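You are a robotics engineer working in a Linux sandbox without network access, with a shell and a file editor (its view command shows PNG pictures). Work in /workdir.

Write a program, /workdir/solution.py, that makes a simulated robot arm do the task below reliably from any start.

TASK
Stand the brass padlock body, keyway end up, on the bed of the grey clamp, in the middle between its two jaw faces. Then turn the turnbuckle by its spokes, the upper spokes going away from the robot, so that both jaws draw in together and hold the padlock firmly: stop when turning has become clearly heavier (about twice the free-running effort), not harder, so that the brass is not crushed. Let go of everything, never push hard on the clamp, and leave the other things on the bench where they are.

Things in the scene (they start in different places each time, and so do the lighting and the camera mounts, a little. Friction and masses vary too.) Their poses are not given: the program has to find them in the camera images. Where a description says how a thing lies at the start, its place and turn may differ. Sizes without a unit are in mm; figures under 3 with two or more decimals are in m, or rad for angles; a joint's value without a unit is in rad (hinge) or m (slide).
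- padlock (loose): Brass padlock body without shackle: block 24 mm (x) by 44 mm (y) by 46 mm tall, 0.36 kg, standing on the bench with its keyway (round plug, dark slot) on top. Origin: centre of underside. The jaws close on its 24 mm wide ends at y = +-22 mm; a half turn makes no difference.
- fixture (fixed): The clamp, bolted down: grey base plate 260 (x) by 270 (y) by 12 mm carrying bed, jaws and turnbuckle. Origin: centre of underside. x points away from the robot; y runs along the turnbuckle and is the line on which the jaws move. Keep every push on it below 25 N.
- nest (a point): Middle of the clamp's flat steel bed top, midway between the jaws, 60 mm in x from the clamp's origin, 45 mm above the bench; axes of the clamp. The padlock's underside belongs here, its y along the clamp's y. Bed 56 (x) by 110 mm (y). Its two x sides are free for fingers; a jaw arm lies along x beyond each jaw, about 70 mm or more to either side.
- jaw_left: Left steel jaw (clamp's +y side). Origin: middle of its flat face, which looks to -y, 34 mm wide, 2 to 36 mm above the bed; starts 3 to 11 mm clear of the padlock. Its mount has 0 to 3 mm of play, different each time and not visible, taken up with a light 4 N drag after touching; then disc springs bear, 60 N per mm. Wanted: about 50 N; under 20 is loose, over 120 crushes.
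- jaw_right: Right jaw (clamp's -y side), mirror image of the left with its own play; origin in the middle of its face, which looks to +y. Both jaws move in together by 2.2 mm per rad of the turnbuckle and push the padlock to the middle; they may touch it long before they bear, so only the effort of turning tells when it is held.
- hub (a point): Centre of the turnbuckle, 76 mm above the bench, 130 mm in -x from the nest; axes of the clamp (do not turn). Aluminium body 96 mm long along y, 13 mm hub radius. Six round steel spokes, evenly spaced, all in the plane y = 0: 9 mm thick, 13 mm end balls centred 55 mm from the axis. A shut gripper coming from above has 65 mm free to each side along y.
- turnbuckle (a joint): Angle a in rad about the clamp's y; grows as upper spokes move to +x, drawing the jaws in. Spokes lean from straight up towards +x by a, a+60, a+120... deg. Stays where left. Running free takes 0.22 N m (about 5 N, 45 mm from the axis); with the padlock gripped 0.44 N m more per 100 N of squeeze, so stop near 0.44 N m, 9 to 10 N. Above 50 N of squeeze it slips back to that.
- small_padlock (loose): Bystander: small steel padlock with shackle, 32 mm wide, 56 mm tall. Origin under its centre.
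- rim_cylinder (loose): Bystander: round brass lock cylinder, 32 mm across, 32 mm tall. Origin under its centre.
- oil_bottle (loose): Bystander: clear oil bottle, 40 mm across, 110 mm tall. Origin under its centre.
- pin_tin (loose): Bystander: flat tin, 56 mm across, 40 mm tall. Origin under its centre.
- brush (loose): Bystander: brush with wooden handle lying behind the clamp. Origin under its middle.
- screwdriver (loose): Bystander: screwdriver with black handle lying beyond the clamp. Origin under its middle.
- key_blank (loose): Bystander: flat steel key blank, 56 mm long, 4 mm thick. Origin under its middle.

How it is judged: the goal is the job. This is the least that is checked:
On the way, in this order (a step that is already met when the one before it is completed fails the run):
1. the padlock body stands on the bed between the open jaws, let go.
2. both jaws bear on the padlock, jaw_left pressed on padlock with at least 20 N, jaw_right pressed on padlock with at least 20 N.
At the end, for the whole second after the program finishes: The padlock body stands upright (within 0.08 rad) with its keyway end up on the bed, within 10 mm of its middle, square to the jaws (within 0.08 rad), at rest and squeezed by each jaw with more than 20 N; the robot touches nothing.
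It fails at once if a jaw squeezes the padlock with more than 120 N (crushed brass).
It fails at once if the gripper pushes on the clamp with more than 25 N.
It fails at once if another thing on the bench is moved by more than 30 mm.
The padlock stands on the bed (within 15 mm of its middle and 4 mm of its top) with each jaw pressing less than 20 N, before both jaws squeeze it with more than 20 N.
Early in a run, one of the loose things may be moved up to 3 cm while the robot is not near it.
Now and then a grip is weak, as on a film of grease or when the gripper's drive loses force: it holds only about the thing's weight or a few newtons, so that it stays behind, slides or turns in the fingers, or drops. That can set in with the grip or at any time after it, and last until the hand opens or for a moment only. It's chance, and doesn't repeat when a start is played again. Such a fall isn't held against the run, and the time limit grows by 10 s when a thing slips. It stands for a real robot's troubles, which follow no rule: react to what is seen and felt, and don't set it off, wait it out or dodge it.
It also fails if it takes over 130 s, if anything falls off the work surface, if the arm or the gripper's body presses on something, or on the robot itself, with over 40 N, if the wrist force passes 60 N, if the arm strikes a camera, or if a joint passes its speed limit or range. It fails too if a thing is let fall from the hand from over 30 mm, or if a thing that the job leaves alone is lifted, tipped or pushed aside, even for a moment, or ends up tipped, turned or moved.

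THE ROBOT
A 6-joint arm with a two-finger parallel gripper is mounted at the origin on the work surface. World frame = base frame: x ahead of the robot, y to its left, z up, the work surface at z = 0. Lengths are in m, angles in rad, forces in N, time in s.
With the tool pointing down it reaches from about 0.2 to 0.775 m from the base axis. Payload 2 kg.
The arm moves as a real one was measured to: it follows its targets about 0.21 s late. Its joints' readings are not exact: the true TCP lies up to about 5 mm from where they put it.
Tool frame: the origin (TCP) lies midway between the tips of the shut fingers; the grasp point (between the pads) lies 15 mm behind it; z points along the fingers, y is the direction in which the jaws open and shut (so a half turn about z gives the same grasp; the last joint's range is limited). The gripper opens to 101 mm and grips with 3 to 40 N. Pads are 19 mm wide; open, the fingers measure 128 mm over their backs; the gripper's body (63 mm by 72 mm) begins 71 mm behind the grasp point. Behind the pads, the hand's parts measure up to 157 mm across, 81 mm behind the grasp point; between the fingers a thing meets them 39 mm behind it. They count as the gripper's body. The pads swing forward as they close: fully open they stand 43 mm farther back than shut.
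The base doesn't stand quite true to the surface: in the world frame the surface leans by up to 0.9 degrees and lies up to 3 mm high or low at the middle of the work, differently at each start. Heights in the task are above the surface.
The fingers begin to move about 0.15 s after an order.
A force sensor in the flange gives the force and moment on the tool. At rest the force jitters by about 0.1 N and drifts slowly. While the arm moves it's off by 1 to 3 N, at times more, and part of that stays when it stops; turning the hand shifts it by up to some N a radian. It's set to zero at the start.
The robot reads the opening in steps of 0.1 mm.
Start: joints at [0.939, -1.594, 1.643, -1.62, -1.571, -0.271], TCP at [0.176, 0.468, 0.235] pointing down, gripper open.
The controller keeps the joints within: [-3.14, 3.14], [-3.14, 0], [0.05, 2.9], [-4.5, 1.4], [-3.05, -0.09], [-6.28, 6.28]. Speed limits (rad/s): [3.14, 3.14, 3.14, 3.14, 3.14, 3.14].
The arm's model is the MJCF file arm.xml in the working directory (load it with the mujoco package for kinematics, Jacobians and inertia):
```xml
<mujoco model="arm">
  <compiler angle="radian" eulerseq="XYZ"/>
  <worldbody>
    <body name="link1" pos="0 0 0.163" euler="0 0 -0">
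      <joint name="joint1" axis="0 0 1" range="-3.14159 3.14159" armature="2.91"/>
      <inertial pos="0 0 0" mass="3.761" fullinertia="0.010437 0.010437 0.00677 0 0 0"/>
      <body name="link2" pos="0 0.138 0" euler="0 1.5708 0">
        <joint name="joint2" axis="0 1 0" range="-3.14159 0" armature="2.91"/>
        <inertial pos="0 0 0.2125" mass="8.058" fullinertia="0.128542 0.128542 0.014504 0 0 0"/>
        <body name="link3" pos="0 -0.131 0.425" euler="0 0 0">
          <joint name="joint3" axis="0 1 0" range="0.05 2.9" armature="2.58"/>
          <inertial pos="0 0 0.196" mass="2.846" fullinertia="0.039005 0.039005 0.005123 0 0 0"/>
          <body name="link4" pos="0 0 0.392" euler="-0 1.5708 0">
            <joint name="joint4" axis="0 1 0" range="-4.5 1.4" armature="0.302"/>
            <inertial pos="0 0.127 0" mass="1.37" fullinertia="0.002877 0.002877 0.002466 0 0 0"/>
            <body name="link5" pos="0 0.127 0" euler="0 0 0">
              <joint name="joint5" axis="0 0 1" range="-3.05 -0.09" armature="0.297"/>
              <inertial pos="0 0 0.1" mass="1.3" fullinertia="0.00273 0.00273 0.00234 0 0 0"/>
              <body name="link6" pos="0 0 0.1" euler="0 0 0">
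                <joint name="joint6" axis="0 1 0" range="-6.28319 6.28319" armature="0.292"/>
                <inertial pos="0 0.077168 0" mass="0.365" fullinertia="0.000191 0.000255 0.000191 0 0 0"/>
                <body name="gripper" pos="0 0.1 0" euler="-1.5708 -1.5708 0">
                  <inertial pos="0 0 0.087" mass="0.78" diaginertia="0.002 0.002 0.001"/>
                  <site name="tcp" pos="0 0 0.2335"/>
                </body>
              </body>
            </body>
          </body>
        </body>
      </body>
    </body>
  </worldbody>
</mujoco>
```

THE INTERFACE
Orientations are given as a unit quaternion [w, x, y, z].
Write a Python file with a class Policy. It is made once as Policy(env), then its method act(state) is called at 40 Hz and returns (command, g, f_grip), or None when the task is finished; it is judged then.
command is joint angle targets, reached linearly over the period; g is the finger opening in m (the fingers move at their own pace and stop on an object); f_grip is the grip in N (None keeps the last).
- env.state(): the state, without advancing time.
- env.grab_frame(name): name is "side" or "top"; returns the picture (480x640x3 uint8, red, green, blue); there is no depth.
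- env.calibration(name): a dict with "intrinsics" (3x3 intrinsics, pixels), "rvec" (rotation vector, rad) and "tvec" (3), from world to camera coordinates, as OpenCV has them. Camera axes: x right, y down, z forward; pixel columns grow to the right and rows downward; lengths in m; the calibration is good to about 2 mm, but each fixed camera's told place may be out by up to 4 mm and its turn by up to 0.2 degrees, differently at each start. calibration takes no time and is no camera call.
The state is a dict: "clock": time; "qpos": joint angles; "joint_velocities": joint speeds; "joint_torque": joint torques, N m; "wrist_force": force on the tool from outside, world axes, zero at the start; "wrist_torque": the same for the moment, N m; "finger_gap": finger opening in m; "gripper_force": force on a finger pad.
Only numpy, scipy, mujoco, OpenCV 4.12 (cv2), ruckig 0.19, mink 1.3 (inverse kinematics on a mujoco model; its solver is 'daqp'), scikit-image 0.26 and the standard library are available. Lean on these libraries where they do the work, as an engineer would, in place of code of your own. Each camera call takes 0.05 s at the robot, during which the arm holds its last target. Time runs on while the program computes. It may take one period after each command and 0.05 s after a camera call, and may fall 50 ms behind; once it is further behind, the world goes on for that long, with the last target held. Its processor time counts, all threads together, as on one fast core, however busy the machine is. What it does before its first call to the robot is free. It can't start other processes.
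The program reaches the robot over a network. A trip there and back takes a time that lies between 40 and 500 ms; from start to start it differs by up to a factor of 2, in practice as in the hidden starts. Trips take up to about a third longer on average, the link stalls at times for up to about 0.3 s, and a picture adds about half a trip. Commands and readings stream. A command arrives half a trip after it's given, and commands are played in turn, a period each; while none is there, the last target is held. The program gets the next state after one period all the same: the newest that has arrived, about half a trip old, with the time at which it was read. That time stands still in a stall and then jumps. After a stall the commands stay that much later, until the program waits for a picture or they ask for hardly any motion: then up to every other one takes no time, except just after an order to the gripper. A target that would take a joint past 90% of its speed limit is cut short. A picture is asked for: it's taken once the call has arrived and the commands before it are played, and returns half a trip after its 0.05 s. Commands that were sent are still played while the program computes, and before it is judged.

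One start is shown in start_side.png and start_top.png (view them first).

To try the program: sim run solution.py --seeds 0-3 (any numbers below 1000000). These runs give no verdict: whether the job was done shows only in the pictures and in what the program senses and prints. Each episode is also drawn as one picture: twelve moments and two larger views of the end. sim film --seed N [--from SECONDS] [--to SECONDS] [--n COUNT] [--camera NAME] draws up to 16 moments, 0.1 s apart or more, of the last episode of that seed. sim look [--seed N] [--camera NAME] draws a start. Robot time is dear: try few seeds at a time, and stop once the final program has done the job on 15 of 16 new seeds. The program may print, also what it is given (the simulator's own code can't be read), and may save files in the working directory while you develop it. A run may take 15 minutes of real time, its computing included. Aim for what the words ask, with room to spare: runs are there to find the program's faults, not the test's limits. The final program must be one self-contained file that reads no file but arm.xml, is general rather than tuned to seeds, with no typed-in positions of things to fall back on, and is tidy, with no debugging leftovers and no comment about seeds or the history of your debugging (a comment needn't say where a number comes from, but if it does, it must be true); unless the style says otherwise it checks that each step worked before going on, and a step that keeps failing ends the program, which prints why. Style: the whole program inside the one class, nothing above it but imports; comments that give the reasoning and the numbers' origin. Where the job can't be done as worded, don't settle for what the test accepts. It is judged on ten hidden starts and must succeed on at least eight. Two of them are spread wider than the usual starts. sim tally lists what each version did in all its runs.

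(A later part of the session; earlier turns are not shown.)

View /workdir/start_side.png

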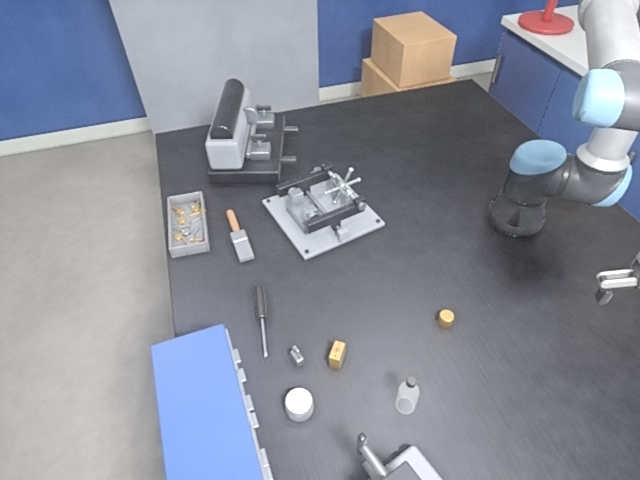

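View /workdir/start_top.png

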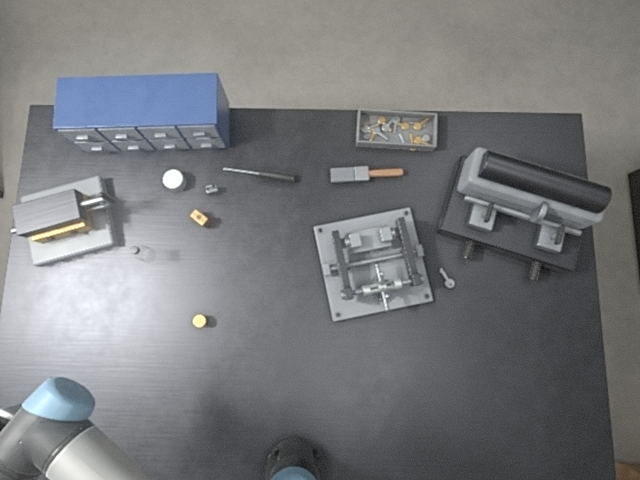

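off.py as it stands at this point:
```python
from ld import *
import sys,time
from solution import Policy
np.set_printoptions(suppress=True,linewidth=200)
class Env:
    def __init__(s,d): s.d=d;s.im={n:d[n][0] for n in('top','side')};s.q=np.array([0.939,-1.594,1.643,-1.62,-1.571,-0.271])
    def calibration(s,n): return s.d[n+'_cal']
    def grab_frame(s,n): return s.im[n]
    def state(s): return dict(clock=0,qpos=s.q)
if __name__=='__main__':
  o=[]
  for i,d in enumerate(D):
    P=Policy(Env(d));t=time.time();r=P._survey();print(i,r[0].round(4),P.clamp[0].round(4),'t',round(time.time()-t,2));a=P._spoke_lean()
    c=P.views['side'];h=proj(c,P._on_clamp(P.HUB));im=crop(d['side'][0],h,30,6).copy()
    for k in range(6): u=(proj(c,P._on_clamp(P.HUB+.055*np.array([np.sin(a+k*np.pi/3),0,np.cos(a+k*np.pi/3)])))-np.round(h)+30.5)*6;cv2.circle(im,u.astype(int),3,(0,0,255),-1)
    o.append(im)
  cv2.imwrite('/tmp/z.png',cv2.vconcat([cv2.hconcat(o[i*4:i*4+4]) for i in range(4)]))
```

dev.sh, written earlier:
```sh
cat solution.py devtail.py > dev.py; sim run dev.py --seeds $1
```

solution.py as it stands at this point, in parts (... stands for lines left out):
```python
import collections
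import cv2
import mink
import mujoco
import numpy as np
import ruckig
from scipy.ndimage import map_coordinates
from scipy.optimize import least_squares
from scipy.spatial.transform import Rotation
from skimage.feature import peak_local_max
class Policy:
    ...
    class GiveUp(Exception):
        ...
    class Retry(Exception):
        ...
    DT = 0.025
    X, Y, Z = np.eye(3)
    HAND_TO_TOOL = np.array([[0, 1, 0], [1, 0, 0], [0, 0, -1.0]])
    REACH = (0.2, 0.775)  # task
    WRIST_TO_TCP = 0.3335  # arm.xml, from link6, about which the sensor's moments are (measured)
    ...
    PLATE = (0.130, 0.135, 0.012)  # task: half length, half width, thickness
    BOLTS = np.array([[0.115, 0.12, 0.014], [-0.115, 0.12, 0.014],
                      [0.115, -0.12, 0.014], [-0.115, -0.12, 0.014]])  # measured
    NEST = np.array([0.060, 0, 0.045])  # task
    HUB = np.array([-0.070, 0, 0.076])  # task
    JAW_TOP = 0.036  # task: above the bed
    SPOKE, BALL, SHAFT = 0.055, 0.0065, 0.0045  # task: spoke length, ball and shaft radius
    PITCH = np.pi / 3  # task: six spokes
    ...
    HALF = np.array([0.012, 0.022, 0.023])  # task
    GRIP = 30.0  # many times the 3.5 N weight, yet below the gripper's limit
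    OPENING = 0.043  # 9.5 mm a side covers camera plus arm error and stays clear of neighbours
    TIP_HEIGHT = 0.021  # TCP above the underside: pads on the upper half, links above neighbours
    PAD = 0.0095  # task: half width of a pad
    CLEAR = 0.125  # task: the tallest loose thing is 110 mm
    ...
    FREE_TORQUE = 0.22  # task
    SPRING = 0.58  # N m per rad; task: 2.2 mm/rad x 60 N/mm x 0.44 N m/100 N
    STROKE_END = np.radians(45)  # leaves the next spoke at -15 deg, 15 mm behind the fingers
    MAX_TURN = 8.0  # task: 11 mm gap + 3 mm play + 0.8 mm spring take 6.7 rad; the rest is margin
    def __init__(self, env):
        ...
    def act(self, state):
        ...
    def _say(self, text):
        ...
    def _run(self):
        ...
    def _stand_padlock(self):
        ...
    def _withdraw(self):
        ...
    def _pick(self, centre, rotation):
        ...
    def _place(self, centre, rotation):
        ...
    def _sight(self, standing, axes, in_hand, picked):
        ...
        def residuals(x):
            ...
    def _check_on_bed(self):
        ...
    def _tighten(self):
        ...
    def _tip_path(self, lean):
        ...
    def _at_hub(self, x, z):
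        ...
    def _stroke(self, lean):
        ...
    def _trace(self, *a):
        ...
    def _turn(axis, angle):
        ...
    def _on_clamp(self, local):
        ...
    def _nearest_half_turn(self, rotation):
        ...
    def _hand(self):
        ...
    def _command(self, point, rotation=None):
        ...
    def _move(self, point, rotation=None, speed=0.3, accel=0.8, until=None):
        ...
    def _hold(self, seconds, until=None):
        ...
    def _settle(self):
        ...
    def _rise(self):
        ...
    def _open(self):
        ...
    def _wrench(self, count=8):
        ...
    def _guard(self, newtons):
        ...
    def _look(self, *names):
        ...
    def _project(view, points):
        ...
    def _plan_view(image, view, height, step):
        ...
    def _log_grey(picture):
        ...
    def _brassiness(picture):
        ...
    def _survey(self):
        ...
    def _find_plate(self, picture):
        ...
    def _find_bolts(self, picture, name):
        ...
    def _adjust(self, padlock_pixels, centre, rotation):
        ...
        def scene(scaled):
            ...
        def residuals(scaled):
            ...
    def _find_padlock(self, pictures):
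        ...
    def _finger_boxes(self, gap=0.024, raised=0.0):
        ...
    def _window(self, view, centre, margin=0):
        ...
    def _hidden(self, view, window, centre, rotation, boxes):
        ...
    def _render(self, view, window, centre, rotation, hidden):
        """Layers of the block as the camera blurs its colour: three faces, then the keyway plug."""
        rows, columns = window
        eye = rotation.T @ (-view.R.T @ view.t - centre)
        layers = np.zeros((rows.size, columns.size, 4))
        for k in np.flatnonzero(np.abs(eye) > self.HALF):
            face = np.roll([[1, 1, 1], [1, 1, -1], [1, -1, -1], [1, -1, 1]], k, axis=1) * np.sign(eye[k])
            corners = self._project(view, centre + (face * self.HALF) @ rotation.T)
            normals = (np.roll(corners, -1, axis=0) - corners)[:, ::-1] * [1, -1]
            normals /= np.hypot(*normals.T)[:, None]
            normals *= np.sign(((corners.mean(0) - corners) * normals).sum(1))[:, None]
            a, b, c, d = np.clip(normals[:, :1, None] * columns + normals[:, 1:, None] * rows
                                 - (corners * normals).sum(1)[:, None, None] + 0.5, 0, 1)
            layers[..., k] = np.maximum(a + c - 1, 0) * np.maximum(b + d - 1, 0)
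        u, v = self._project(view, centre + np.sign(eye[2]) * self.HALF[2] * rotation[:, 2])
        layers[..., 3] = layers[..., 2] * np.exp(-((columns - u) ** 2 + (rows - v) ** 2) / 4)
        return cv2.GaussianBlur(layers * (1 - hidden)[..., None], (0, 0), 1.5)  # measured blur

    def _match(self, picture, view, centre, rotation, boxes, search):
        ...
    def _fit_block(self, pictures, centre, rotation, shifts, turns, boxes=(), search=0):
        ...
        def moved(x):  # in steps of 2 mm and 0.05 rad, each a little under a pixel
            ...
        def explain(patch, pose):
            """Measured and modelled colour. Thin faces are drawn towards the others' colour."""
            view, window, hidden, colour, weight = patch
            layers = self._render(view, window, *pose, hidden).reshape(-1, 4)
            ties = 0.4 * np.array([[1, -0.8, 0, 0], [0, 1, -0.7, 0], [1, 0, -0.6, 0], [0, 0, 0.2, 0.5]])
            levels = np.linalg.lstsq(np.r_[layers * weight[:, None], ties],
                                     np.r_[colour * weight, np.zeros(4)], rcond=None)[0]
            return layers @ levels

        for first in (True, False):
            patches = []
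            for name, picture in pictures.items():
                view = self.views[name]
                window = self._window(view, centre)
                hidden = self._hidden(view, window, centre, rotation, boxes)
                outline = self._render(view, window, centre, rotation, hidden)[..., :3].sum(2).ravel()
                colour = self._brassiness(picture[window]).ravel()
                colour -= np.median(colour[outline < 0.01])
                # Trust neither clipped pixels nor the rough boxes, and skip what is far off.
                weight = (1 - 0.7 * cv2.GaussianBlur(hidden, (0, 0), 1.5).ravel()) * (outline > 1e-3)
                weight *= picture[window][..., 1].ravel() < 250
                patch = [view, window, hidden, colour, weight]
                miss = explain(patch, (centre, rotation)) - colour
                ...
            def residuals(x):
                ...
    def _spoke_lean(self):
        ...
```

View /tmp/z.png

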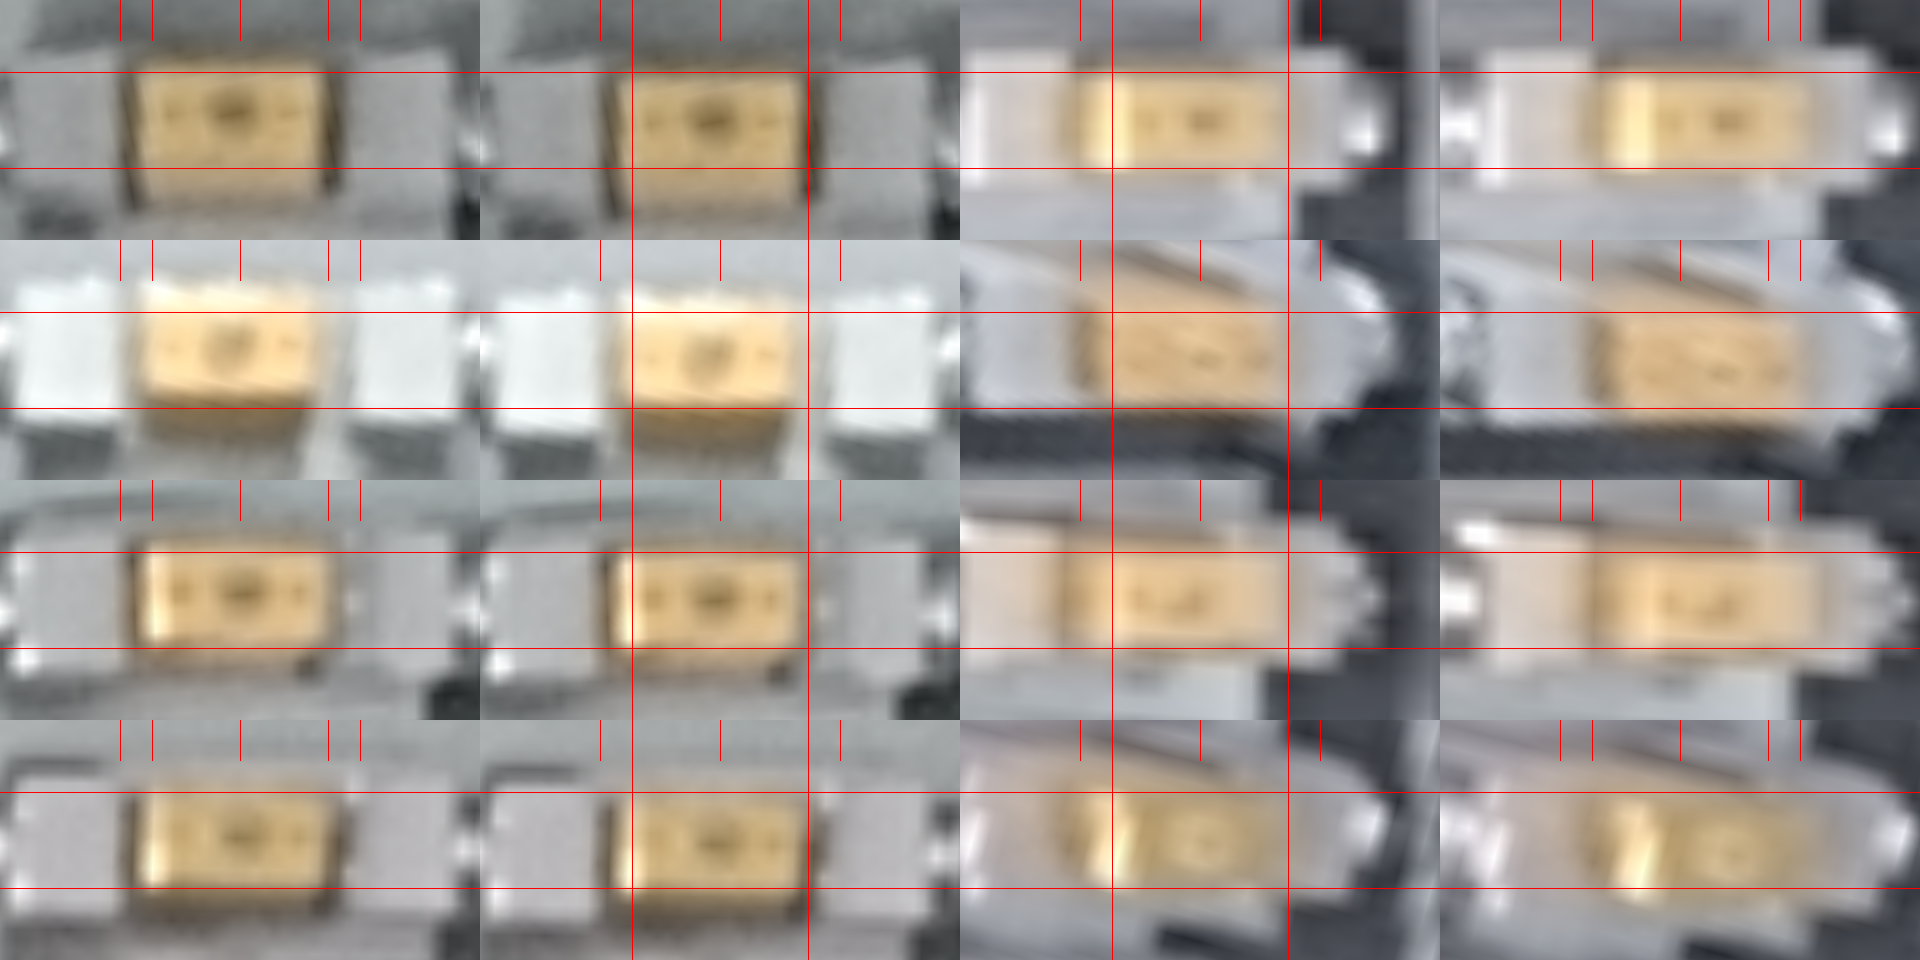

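```bash
cd /workdir; sh dev.sh 4-11 | grep -vE "\] (top|side) |drawn|printed"
```

```text
seed 4: ran (68.39 s, 0.22 s of it while the program computed)
  peaks (forces smoothed over 0.04 s; joint_speed as a share of its limit): {'wrist_N': 9.28, 'joint_speed': 0.39}
    key 8398
    [  3.5 s] hover [-0.3  0.1  0. ] 0.11
    [ 14.6 s] in hand: [-0.9 -4.5 -2.7] 0.006 0.21
    [ 16.4 s] upright: [-1.6 -4.2 -2.9] 0.22 fit [-1.1  0.5 -5.9 -2.8  4.8] cost 2.2
    [ 28.1 s] touch at 2.5
    [ 32.1 s] on bed: [-0.1  5.1 -0. ] 0.018 0.13
    TRUTH [-1.1  3.1 -0. ] 0.08
    [ 36.2 s] lean 8.5 29.0 0.9
    [ 40.7 s] stroke 0.15 0.74 0.79 median 0.250 last 0.259
    [ 47.3 s] stroke -0.26 0.74 0.79 median 0.236 last 0.234
    [ 53.8 s] stroke -0.26 0.74 0.79 median 0.238 last 0.214
    [ 60.4 s] stroke -0.26 0.74 0.79 median 0.243 last 0.261
    [ 65.3 s] stroke -0.26 0.04 0.14 median 0.400 last 0.441
    [ 66.1 s] tight after 4.18 rad
    [ 67.0 s] on bed: [-0.2  3.4 -0. ] 0.032 0.15
    [ 67.0 s] done: the padlock is clamped
seed 5: ran (66.6 s, 0.2 s of it while the program computed)
  peaks (forces smoothed over 0.04 s; joint_speed as a share of its limit): {'wrist_N': 10.61, 'joint_speed': 0.39}
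    key 2945
    [  3.5 s] hover [-0.6 -1.1 -0. ] 0.12
    [ 13.5 s] in hand: [-0.4 -3.8  1.4] -0.031 0.29
    [ 15.2 s] upright: [-1.2 -1.3 -0.9] 0.21 fit [-1.1 -3.8 -6.5  3.6  7. ] cost 2.5
    [ 27.7 s] touch at 0.1
    [ 31.6 s] on bed: [-0.3  4.6 -0. ] 0.001 0.12
    TRUTH [-0.8  2.1 -0. ] 0.09
    [ 35.4 s] lean -1.0 34.2 -2.1
    [ 40.2 s] stroke -0.02 0.74 0.79 median 0.206 last 0.214
    [ 46.7 s] stroke -0.26 0.74 0.79 median 0.216 last 0.225
    [ 53.1 s] stroke -0.26 0.74 0.79 median 0.192 last 0.208
    [ 59.9 s] stroke -0.26 0.74 0.79 median 0.243 last 0.401
    [ 63.6 s] stroke -0.26 -0.37 -0.18 median 0.000 last 0.451
    [ 64.4 s] tight after 4.02 rad
    [ 65.2 s] on bed: [-0.2  3.3  0. ] 0.007 0.12
    [ 65.2 s] done: the padlock is clamped
seed 6: ran (70.34 s, 0.21 s of it while the program computed)
  peaks (forces smoothed over 0.04 s; joint_speed as a share of its limit): {'wrist_N': 11.36, 'joint_speed': 0.42}
    key 8828
    [  4.0 s] hover [ 0.2  0.8 -0. ] 0.16
    [ 15.7 s] in hand: [-0.9 -4.4  2.4] -0.030 0.20
    [ 17.6 s] upright: [-0.7  0.4 -2.6] 0.25 fit [ -1.2  -8.7 -11.3   9.9  10.3] cost 8.2
    [ 30.3 s] touch at 0.2
    [ 34.7 s] on bed: [ 1.   2.3 -0. ] 0.013 0.13
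    TRUTH [-0.1 -1.  -0. ] 0.08
    [ 38.8 s] lean 28.5 35.4 -0.6
    [ 42.6 s] stroke 0.50 0.74 0.79 median 0.203 last 0.182
    [ 49.4 s] stroke -0.26 0.74 0.79 median 0.188 last 0.176
    [ 56.2 s] stroke -0.26 0.74 0.79 median 0.194 last 0.205
    [ 63.0 s] stroke -0.26 0.74 0.79 median 0.256 last 0.365
    [ 67.0 s] stroke -0.26 -0.37 -0.13 median 0.000 last 0.480
    [ 67.9 s] tight after 3.56 rad
    [ 68.9 s] on bed: [ 1.1  4.6 -0. ] 0.008 0.12
    [ 68.9 s] done: the padlock is clamped
seed 7: ran (74.27 s, 0.2 s of it while the program computed)
  peaks (forces smoothed over 0.04 s; joint_speed as a share of its limit): {'wrist_N': 11.83, 'joint_speed': 0.49}
    key 2059
    [  3.8 s] hover [-1.  -0.7 -0. ] 0.19
    [ 15.7 s] in hand: [ 1.2 -4.5 -4.7] 0.048 0.15
    [ 17.6 s] upright: [ 0.9 -4.3 -4.8] 0.16 fit [ 1.1 -0.3 -6.8 -2.7  3.7] cost 3.8
    [ 31.4 s] touch at -2.0
    [ 35.7 s] on bed: [-0.3  4.1  0. ] 0.062 0.16
    TRUTH [-1.9  3.  -0. ] 0.11
    [ 40.0 s] lean -18.5 29.2 0.8
    [ 46.1 s] stroke -0.32 0.74 0.79 median 0.232 last 0.253
    [ 52.9 s] stroke -0.26 0.74 0.79 median 0.226 last 0.219
    [ 59.8 s] stroke -0.26 0.74 0.79 median 0.237 last 0.238
    [ 66.7 s] stroke -0.26 0.74 0.79 median 0.251 last 0.379
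    [ 70.9 s] stroke -0.26 -0.33 -0.07 median 0.000 last 0.464
    [ 71.7 s] tight after 4.44 rad
    [ 72.8 s] on bed: [-0.3  2.  -0. ] 0.065 0.18
    [ 72.8 s] done: the padlock is clamped
seed 8: ran (76.08 s, 0.29 s of it while the program computed)
  peaks (forces smoothed over 0.04 s; joint_speed as a share of its limit): {'wrist_N': 11.62, 'joint_speed': 0.42}
    key 4582
    [  4.2 s] hover [ 4.   2.3 -0. ] 0.52
    [  4.2 s] looking again: the padlock is no longer where it was seen
    [ 11.6 s] hover [-0.3  0.2  0. ] 0.12
    [ 21.9 s] in hand: [-0.5 -3.4 -0.2] 0.012 0.22
    [ 23.5 s] upright: [-1.7 -3.2 -0. ] 0.17 fit [-1.   1.  -2.9 -2.9  4.3] cost 1.5
    [ 35.5 s] touch at 1.9
    [ 39.7 s] on bed: [0.4 5.2 0. ] 0.002 0.15
    TRUTH [-1.1  2.7 -0. ] 0.08
    [ 43.6 s] lean -9.0 44.2 -6.7
    [ 48.9 s] stroke -0.16 0.74 0.79 median 0.233 last 0.242
    [ 55.4 s] stroke -0.26 0.74 0.79 median 0.234 last 0.245
    [ 62.3 s] stroke -0.26 0.74 0.79 median 0.225 last 0.228
    [ 68.9 s] stroke -0.26 0.74 0.79 median 0.242 last 0.436
    [ 72.9 s] stroke -0.26 -0.31 -0.10 median 0.000 last 0.489
    [ 73.8 s] tight after 4.24 rad
    [ 74.7 s] on bed: [ 0.5  5.2 -0. ] 0.007 0.18
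    [ 74.7 s] done: the padlock is clamped
seed 9: ran (75.49 s, 0.27 s of it while the program computed)
  peaks (forces smoothed over 0.04 s; joint_speed as a share of its limit): {'wrist_N': 9.33, 'joint_speed': 0.42}
    key 0256
    [  4.1 s] hover [ 0.8 -1.9 -0. ] 0.48
    [  4.1 s] looking again: the padlock is no longer where it was seen
    [ 11.2 s] hover [-0.2 -0.   0. ] 0.11
    [ 21.8 s] in hand: [ 4.6 -2.2 -3.1] -0.050 0.23
    [ 23.5 s] upright: [ 3.7 -1.8 -3.1] 0.17 fit [ 4.1  2.1 -5.3 -2.3  3.6] cost 2.4
    [ 35.7 s] touch at 1.4
    [ 39.7 s] on bed: [ 0.8  3.8 -0. ] 0.009 0.11
    TRUTH [-1.1  2.  -0. ] 0.12
    [ 43.6 s] lean 24.0 35.9 -0.8
    [ 47.4 s] stroke 0.42 0.74 0.79 median 0.227 last 0.228
    [ 54.0 s] stroke -0.26 0.74 0.79 median 0.219 last 0.230
    [ 60.7 s] stroke -0.26 0.74 0.79 median 0.234 last 0.246
    [ 67.4 s] stroke -0.26 0.74 0.79 median 0.224 last 0.233
    [ 72.3 s] stroke -0.26 0.07 0.15 median 0.385 last 0.440
    [ 73.2 s] tight after 3.92 rad
    [ 74.1 s] on bed: [0.5 5.5 0. ] 0.019 0.16
    [ 74.1 s] done: the padlock is clamped
seed 10: ran (62.98 s, 0.13 s of it while the program computed)
  peaks (forces smoothed over 0.04 s; joint_speed as a share of its limit): {'wrist_N': 11.45, 'joint_speed': 0.4}
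    key 4101
    [  3.9 s] hover [-0.5 -0.5  0. ] 0.11
    [ 14.5 s] in hand: [-0.7 -4.3 -0.8] -0.002 0.18
    [ 16.1 s] upright: [-1.3 -4.8 -0.3] 0.19 fit [-1.  -0.1 -1.5 -3.4  2.3] cost 1.3
    [ 28.0 s] touch at 2.1
    [ 32.1 s] on bed: [ 0.5  6.  -0. ] 0.040 0.17
    TRUTH [-0.4  2.7 -0. ] 0.07
    [ 36.0 s] lean 9.5 30.4 -0.3
    [ 40.3 s] stroke 0.17 0.74 0.79 median 0.255 last 0.260
    [ 46.9 s] stroke -0.26 0.74 0.79 median 0.247 last 0.249
    [ 53.5 s] stroke -0.26 0.74 0.79 median 0.250 last 0.260
    [ 59.9 s] stroke -0.26 0.61 0.71 median 0.248 last 0.442
    [ 60.7 s] tight after 3.68 rad
    [ 61.6 s] on bed: [ 0.2  4.8 -0. ] 0.039 0.13
    [ 61.6 s] done: the padlock is clamped
seed 11: ran (68.41 s, 0.16 s of it while the program computed)
  peaks (forces smoothed over 0.04 s; joint_speed as a share of its limit): {'wrist_N': 11.44, 'joint_speed': 0.39}
    key 3544
    [  4.0 s] hover [ 0.2 -0.1  0. ] 0.10
    [ 15.0 s] in hand: [ 0.4  0.4 -2.7] 0.053 0.17
    [ 16.6 s] upright: [-0.1  0.4 -2.7] 0.20 fit [ 0.4  1.  -2.5 -0.6  0.1] cost 1.1
    [ 29.1 s] touch at 0.5
    [ 33.1 s] on bed: [-1.5  3.  -0. ] 0.057 0.16
    TRUTH [-2.2  3.8 -0. ] 0.1
    [ 37.1 s] lean 30.0 34.4 1.3
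    [ 40.8 s] stroke 0.52 0.74 0.79 median 0.225 last 0.219
    [ 47.5 s] stroke -0.26 0.74 0.79 median 0.231 last 0.244
    [ 54.4 s] stroke -0.26 0.74 0.79 median 0.231 last 0.229
    [ 61.1 s] stroke -0.26 0.74 0.79 median 0.249 last 0.423
    [ 65.1 s] stroke -0.26 -0.30 -0.07 median 0.000 last 0.498
    [ 66.0 s] tight after 3.59 rad
    [ 67.0 s] on bed: [-1.5  2.9 -0. ] 0.089 0.16
    [ 67.0 s] done: the padlock is clamped
8 run
```

```bash
cd /workdir; cat > t3.py <<'E'
from off import *
from scipy.ndimage import map_coordinates
keys='5238 7915 8715 5024 8398 2945 8828 2059 4582 0256 4101 3544'.split()
def edge(g,v,o,A,pts,n,z,span=.006):
    t=np.arange(-span,span+1e-6,.00025);Q=o+(np.c_[pts,[z]*len(pts)][:,None]+t[:,None]*np.r_[n,0])@A.T;u=proj(v,Q)
    p=map_coordinates(g,[u[...,1],u[...,0]],order=3).mean(0);d=-(p[8:]-p[:-8]);k=d.argmax();w=np.clip(d-.5*d.max(),0,None);return (w@t[4:-4]/w.sum())*1e3
for key in keys:
  L=load(key);pics=[l for l in L if l[0]=='pic'];o,A=pics[-1][5];V=pics[-1][4];g=cv2.cvtColor(pics[0][1]['top'],cv2.COLOR_RGB2GRAY).astype(float);v=V['top']
  xs=np.r_[-.12:-.03:.004,.03:.12:.004];ys=np.r_[-.12:-.03:.004,.03:.12:.004]
  e=[edge(g,v,o,A,np.c_[xs,0*xs+s*.135],[0,s],.012) for s in(1,-1)]+[edge(g,v,o,A,np.c_[0*xs+s*.13,ys],[s,0],.012) for s in(1,-1)]
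  g=cv2.cvtColor(pics[0][1]['side'],cv2.COLOR_RGB2GRAY).astype(float);v=V['side'];ys=np.r_[-.02:.12:.004]
  f=[edge(g,v,o,A,np.c_[xs,0*xs+.135],[0,1],0)]+[edge(g,v,o,A,np.c_[0*ys+s*.13,ys],[s,0],0 if (A.T@(-v[1].T@v[2]-o))[0]*s>.13 else .012) for s in(1,-1)]
  print(key,np.round(e,1),'dy %.1f dx %.1f'%((e[0]-e[1])/2,(e[2]-e[3])/2),np.round(f,1))
E
python t3.py
```

```text
5238 [ 2.5 -1.1 -0.1  0.9] dy 1.8 dx -0.5 [-1.4  0.3  0.9]
7915 [ 0.  -0.6  1.6 -1.8] dy 0.3 dx 1.7 [-4.7  1.  -1.2]
8715 [ 3.  -0.8  0.2  0.2] dy 1.9 dx 0.0 [-0.8  0.9 -0.1]
5024 [ 2.5 -1.5 -0.2 -0.2] dy 2.0 dx 0.0 [-0.2 -0.4 -0.1]
8398 [ 2.3 -1.1 -0.2  0.6] dy 1.7 dx -0.4 [-1.1  0.5  0.3]
2945 [ 1.1 -0.5  0.5 -0. ] dy 0.8 dx 0.2 [-0.8  1.4 -0.9]
8828 [ 2.  -0.9 -0.7  1.3] dy 1.4 dx -1.0 [-1.9  0.2  1.4]
2059 [ 2.4 -1.3 -0.5  1.6] dy 1.8 dx -1.1 [-0.6  0.5  0.7]
4582 [ 2.3 -0.9 -0.2  0.5] dy 1.6 dx -0.3 [-1.2 -2.5  0. ]
0256 [ 2.2 -0.5  0.1  0.7] dy 1.3 dx -0.3 [-1.4 -0.1 -0.5]
4101 [ 1.9 -1.7 -0.9  0.1] dy 1.8 dx -0.5 [-2.2  0.2  0.6]
3544 [ 2.  -1.3 -0.4  0.4] dy 1.7 dx -0.4 [-1.9  0.2  0.4]
```

```bash
cd /workdir; cat > t4.py <<'E'
from off import *
import importlib
keys='5238 7915 8715 5024 8398 2945 8828 2059 4582 0256 4101 3544'.split()
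def cases():
  for key in keys:
    L=load(key);F=[];touch=None
    for l in L:
        if l[0]=='pic':pic=l
        if l[0]=='fit':F.append((pic,l))
    k=[i for i,(p,l) in enumerate(F) if len(l[1])==2][-1]
    st=[l for l in L if l[0]=='st' and l[1]['clock']>F[k+1][0][2]['clock'] and l[1]['finger_gap']>.02 and l[1]['gripper_force']>10]
    yield key,L[0][1],F[k],F[k+1],F[k+2],F[k+3],st[-1][3],F[-1]
def run(Pol,swing=True,show=False):
  out=[];ims=[]
  for key,cal,tilt,upr,bed,truth,rel,fin in cases():
    P=Pol(Env(cal|dict(top=[0],side=[0])));P.views={n:P.View(*v) for n,v in tilt[0][4].items()};o,A=tilt[0][5]
    def refit(c,**o):
        a=list(c[1][2]);
        if 'turns' in o:a[3]=o['turns']
        return P._fit_block({n:c[0][1][n] for n in c[1][1]},*a,**c[1][3])
    T=refit(truth)[0];r=refit(tilt) if swing else refit(tilt,turns=[]);u=refit(upr);b=refit(bed)
    tcp,H=tilt[0][3];inh=H.T@(tilt[1][2][0]-tcp);tu,Hu=upr[0][3];Tu=T+tu-rel
    e=r[0]-tcp-H@inh-(Tu-tu-Hu@inh);v=P.views['side']
    sw=cv2.Rodrigues(H.T@r[1])[0][0,0]
    out.append(np.r_[A.T@e*1e3,sw*100,(proj(v,u[0])-proj(v,Tu))*2.5,(A.T@(b[0]-T))[:2]*1e3,r[2]*10,u[2]*10,b[2]*10])
    if show:
      v=P.views['top'];uv=proj(v,r[0]);a=crop(tilt[0][1]['top'],uv,20,11).copy()
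      c=np.array([[-1,1,-1],[1,1,-1],[1,1,1],[-1,1,1],[-1,1,-1],[-1,1,1],[-1,-1,1],[1,-1,1],[1,1,1]])*P.HALF*(1 if r[1][1,1]>0 else [-1,-1,1])
      cv2.polylines(a,[((proj(v,r[0]+c@r[1].T)-np.round(uv)+20.5)*11).astype('i4')],False,(0,0,255));ims.append(a)
  out=np.array(out)
  if show: print(out.round(1));cv2.imwrite('/tmp/z.png',cv2.vconcat([cv2.hconcat(ims[i*4:i*4+4]) for i in range(3)]))
  print('mean',out.mean(0).round(2));print('std ',out.std(0).round(2))
if __name__=='__main__':
  run(Policy,True);run(Policy,False,True)
E
python t4.py
```

View /tmp/z.png

```text
mean [ 0.99 -4.05 -0.03  0.   -0.86 -1.74  0.93  1.72  2.07  1.82  1.35]
std  [0.83 0.88 1.76 3.18 0.71 1.31 0.51 1.13 0.36 0.31 0.21]
[[ 1.  -4.3  0.4  0.  -0.3 -2.   0.3  1.   1.8  1.7  1.1]
 [-0.5 -4.1 -1.4  0.  -0.3 -2.4  0.5  0.7  1.9  1.2  1.2]
 [ 0.  -3.3 -3.2  0.   0.4 -0.5  0.2  0.9  2.5  1.6  1.2]
 [ 1.  -2.4  1.   0.  -1.2 -1.7  1.2  2.4  2.1  1.7  1.4]
 [ 1.3 -4.7  1.2  0.  -1.  -3.6  0.9  2.   2.1  2.2  1.3]
 [ 1.2 -5.9  0.3  0.  -0.8 -1.4  0.5  2.5  2.8  2.1  1.2]
 [ 0.  -4.3  3.1  0.  -0.1  1.1  1.2  3.3  1.9  2.5  1.3]
 [ 2.  -4.5 -2.7  0.  -1.6 -0.   1.6  1.1  1.9  1.6  1.6]
 [ 1.4 -4.3  0.4  0.  -1.7 -2.9  1.5  2.5  2.2  1.7  1.5]
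 [ 1.3 -4.1 -1.3  0.  -1.3 -1.8  1.9  1.8  2.3  1.7  1.1]
 [ 0.7 -3.5  0.3  0.  -0.3 -3.1  0.9  3.3  1.8  1.9  1.7]
 [ 2.4 -3.7  1.5  0.  -2.  -2.6  0.6 -0.7  2.1  2.   1.6]]
mean [ 0.98 -4.1  -0.02  0.   -0.86 -1.74  0.93  1.72  2.12  1.82  1.35]
std  [0.8  0.83 1.73 0.   0.71 1.31 0.51 1.13 0.29 0.31 0.21]
```

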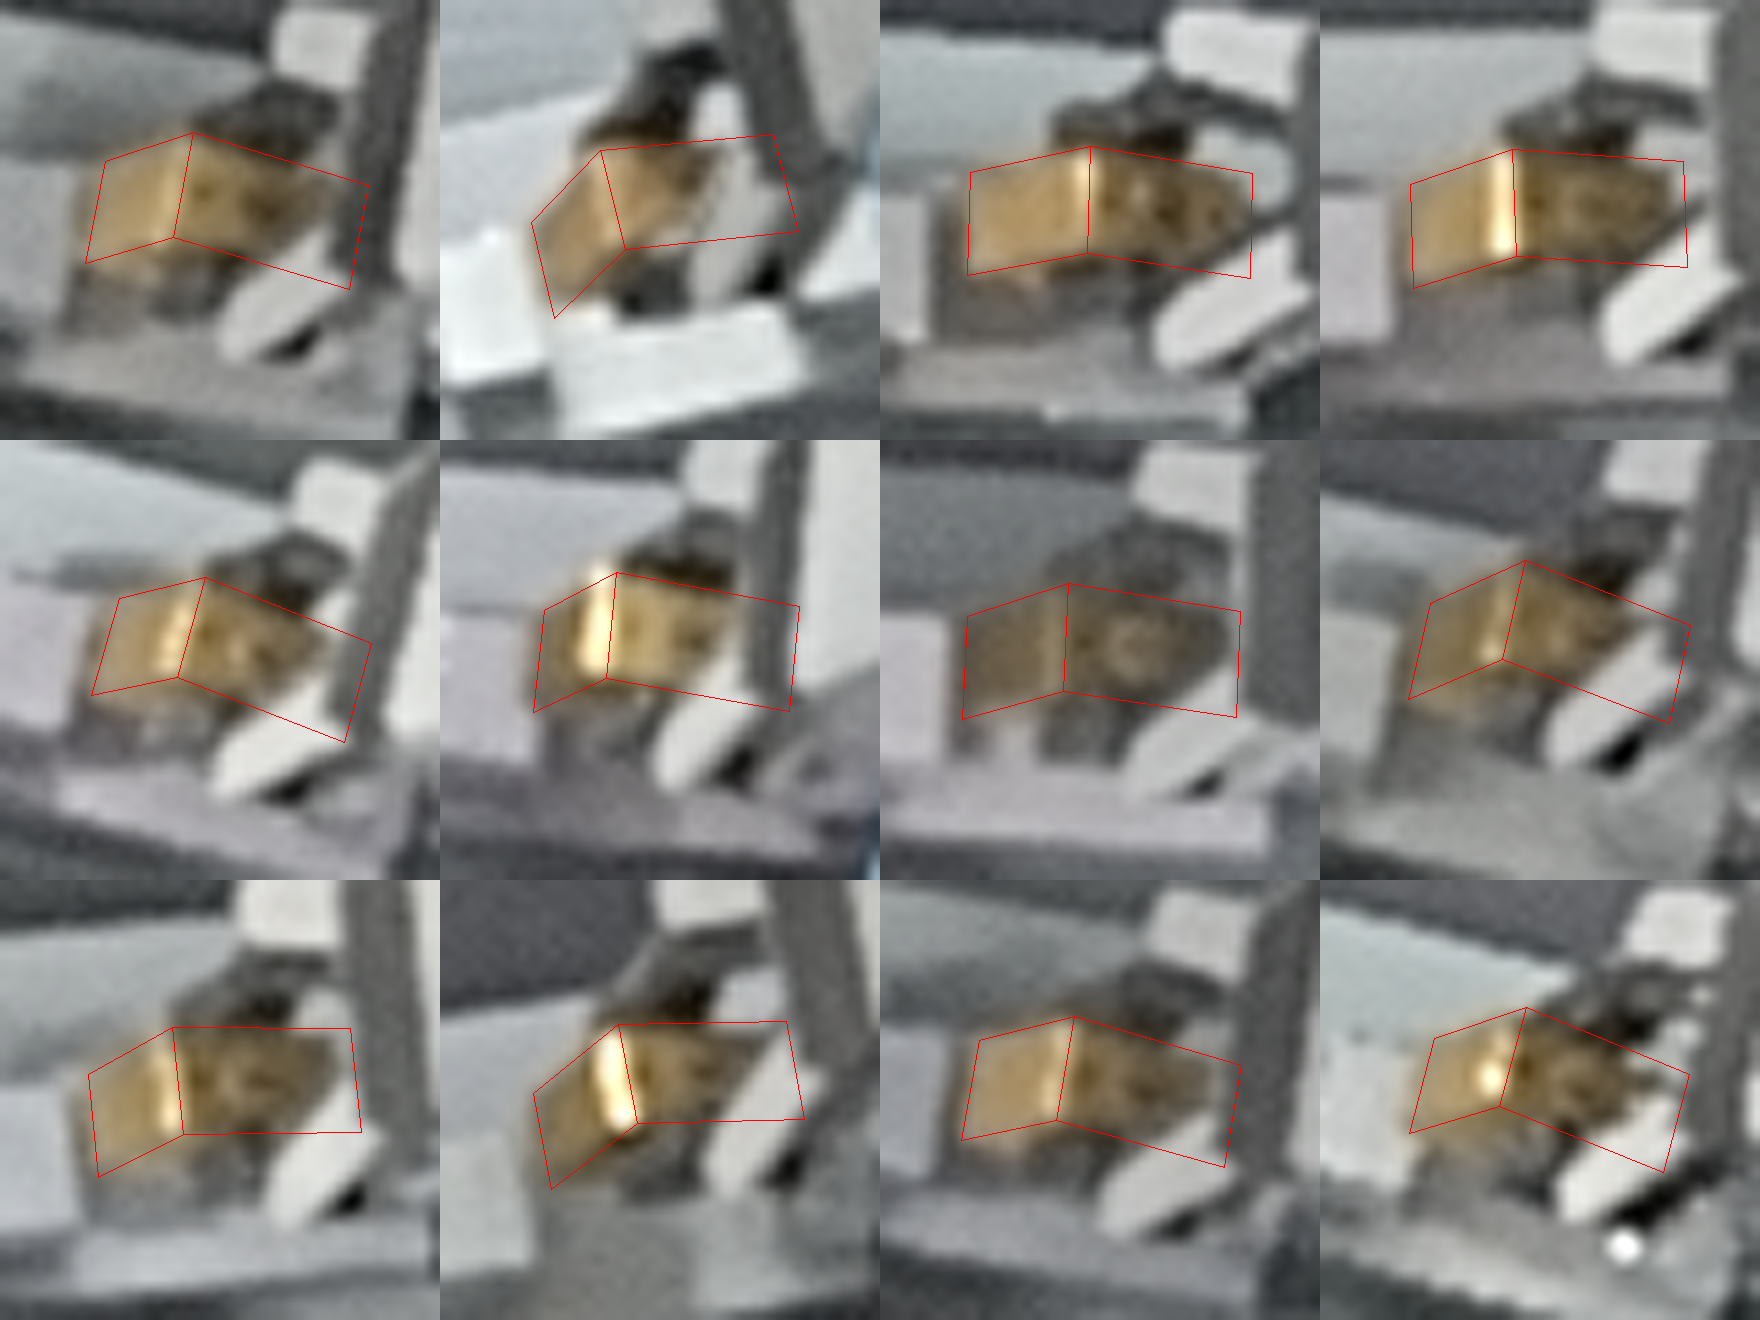

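```bash
cd /workdir; cat > t5.py <<'E'
import t4,numpy as np,cv2
src=open('solution.py').read()
def var(name,*reps):
    s=src
    for a,b in reps:
        assert a in s,a;s=s.replace(a,b)
    g={};exec(s,g);print(name);t4.run(g['Policy'],False)
H="hidden = self._hidden(view, window, centre, rotation, boxes)\n"
def shade(e): return ("                patch = [view, window, hidden, colour, weight]\n","                Y=cv2.cvtColor(picture[window],cv2.COLOR_RGB2GRAY).astype(float);Y=%s;hidden=1-(1-hidden)*Y/130\n                patch = [view, window, hidden, colour, weight]\n"%e)
ties=("[[1, -0.8, 0, 0], [0, 1, -0.7, 0], [1, 0, -0.6, 0], [0, 0, 0.2, 0.5]]","[[1, -1, 0, 0], [0, 1, -1, 0], [1, 0, -1, 0], [0, 0, 0.1, 0.5]]")
small=("face * self.HALF)","face * (self.HALF-.0006))")
var('small',small)
var('luma',shade('np.minimum(Y,190)'),ties)
var('luma small',shade('np.minimum(Y,190)'),ties,small)
var('luma small strong',shade('np.minimum(Y,190)'),ties,small,("ties = 0.4","ties = 2"))
var('luma blur',shade('np.minimum(cv2.GaussianBlur(Y,(0,0),.7),170)'),ties,small)
var('luma blur w',shade('np.minimum(cv2.GaussianBlur(Y,(0,0),.7),170)'),ties,small,("1 - 0.7 * cv2","1 - 1 * cv2"))
E
python t5.py
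```

```text
small
mean [ 0.28 -2.24  0.56  0.    0.15 -0.93 -0.01  0.7   2.29  1.84  1.32]
std  [0.89 1.11 1.72 0.   0.8  1.   0.53 1.19 0.34 0.25 0.19]
luma
mean [ 0.69 -3.23  0.42  0.   -0.43 -2.05  0.82  1.17  2.06  1.83  1.23]
std  [1.02 1.11 2.03 0.   0.91 0.91 0.58 1.15 0.27 0.27 0.14]
luma small
mean [ 0.03 -1.69  0.74  0.    0.52 -1.13 -0.17 -0.05  2.2   1.87  1.17]
std  [1.1  1.47 1.94 0.   1.44 0.99 0.68 1.16 0.31 0.22 0.15]
luma small strong
mean [-0.01 -1.68  0.93  0.    0.77 -1.31 -0.51 -0.4   2.41  1.89  1.24]
std  [0.95 1.31 1.88 0.   1.15 0.95 0.64 1.08 0.37 0.22 0.16]
luma blur
mean [ 0.03 -1.71  0.87  0.    0.49 -1.18 -0.12  0.27  2.22  1.87  1.22]
std  [1.07 1.4  1.95 0.   1.4  0.97 0.6  1.2  0.32 0.22 0.15]
luma blur w
mean [ 0.03 -1.72  0.83  0.    0.46 -1.16 -0.12  0.24  2.24  1.88  1.23]
std  [1.07 1.4  1.92 0.   1.32 0.99 0.6  1.18 0.33 0.22 0.15]
```

```bash
cd /workdir; cat > t6.py <<'E'
from off import *
import t4
src=open('solution.py').read()
P0=Policy(Env(D[0]));init=[]
for d in D: P=Policy(Env(d));init.append(P._find_padlock({'top':d['top'][0]}))
for sh in (0,.0005,.001,.0015):
 for sg in (1.4,1.6,1.8):
  s=src.replace("face * self.HALF)","face * (self.HALF-%f))"%sh).replace("(0, 0), 1.5)  #","(0, 0), %f)  #"%sg);g={};exec(s,g);m=[]
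  for d,(c,R) in zip(D,init):
    P=g['Policy'](Env(d));r=[P._fit_block({n:d[n][0]},c,R,[P.X,P.Y],[P.Z],search=6) for n in('top','side')];m.append([r[0][2],r[1][2],*(r[1][0]-r[0][0])[:2]*1e3])
  print(sh,sg,np.mean(m,0).round(3))
  if sg==1.6 and sh>0:t4.run(g['Policy'],False)
E
python t6.py
```

```text
0 1.4 [ 0.087  0.122 -0.876 -1.125]
0 1.6 [ 0.065  0.105 -0.686 -0.84 ]
0 1.8 [ 0.05   0.093 -0.452 -0.451]
0.0005 1.4 [ 0.096  0.126 -1.569 -2.321]
0.0005 1.6 [ 0.073  0.111 -1.436 -2.076]
mean [ 0.45 -2.75  0.33  0.   -0.08 -1.02  0.3   1.1   2.21  1.77  1.25]
std  [0.84 0.99 1.74 0.   0.69 1.02 0.55 1.3  0.32 0.29 0.2 ]
0.0005 1.8 [ 0.058  0.097 -1.171 -1.618]
0.001 1.4 [ 0.11   0.139 -2.203 -3.582]
0.001 1.6 [ 0.087  0.124 -2.099 -3.354]
mean [-0.13 -1.2   0.79  0.    0.84 -0.52 -0.59  0.07  2.41  1.82  1.22]
std  [1.02 1.1  1.81 0.   1.09 0.99 0.63 1.21 0.42 0.27 0.17]
0.001 1.8 [ 0.07   0.111 -1.847 -2.902]
0.0015 1.4 [ 0.129  0.159 -2.728 -4.746]
0.0015 1.6 [ 0.105  0.147 -2.681 -4.569]
mean [-0.64  0.31  1.26  0.    1.63 -0.04 -1.43 -1.25  2.67  1.91  1.23]
std  [1.1  1.46 1.99 0.   1.3  0.94 0.9  1.46 0.55 0.22 0.19]
0.0015 1.8 [ 0.086  0.135 -2.491 -4.176]
```

```bash
cd /workdir; sed -i 's/for sh in (0,.0005,.001,.0015)/for sh in (0,.0004,.0008)/; s/(1.4,1.6,1.8)/(1.9,2.1,2.3)/; s/if sg==1.6 and sh>0/if sg<2.2/' t6.py; python t6.py
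```

```text
0 1.9 [ 0.049  0.088 -0.323 -0.223]
mean [ 1.4  -4.92 -0.49  0.   -1.42 -1.47  1.51  2.65  2.    1.65  1.21]
std  [0.75 0.83 1.7  0.   0.73 1.37 0.63 1.02 0.26 0.31 0.32]
0 2.1 [ 0.059  0.086 -0.037  0.279]
mean [ 1.69 -5.43 -0.76  0.   -1.83 -1.32  1.92  3.01  2.01  1.58  1.29]
std  [0.72 0.75 1.67 0.   0.78 1.43 0.74 1.11 0.22 0.33 0.36]
0 2.3 [0.079 0.091 0.286 0.813]
0.0004 1.9 [ 0.053  0.089 -0.85  -1.117]
mean [ 0.95 -3.78 -0.2   0.   -0.67 -0.99  0.98  1.87  2.08  1.62  1.14]
std  [0.8  0.91 1.72 0.   0.74 1.14 0.54 1.26 0.31 0.31 0.28]
0.0004 2.1 [ 0.06   0.083 -0.519 -0.59 ]
mean [ 1.23 -4.31 -0.51  0.   -1.03 -0.82  1.34  2.41  2.07  1.55  1.21]
std  [0.77 0.81 1.71 0.   0.74 1.14 0.61 1.21 0.3  0.31 0.34]
0.0004 2.3 [ 0.077  0.087 -0.178 -0.001]
0.0008 1.9 [ 0.061  0.099 -1.416 -2.109]
mean [ 0.42 -2.52  0.14  0.    0.08 -0.48  0.29  1.21  2.2   1.66  1.08]
std  [0.86 1.   1.75 0.   0.84 0.99 0.54 1.32 0.38 0.28 0.25]
0.0008 2.1 [ 0.064  0.09  -1.051 -1.544]
mean [ 0.77 -3.13 -0.2   0.   -0.32 -0.4   0.72  1.71  2.19  1.58  1.12]
std  [0.84 0.94 1.71 0.   0.81 0.96 0.54 1.22 0.34 0.3  0.3 ]
0.0008 2.3 [ 0.078  0.089 -0.66  -0.858]
```

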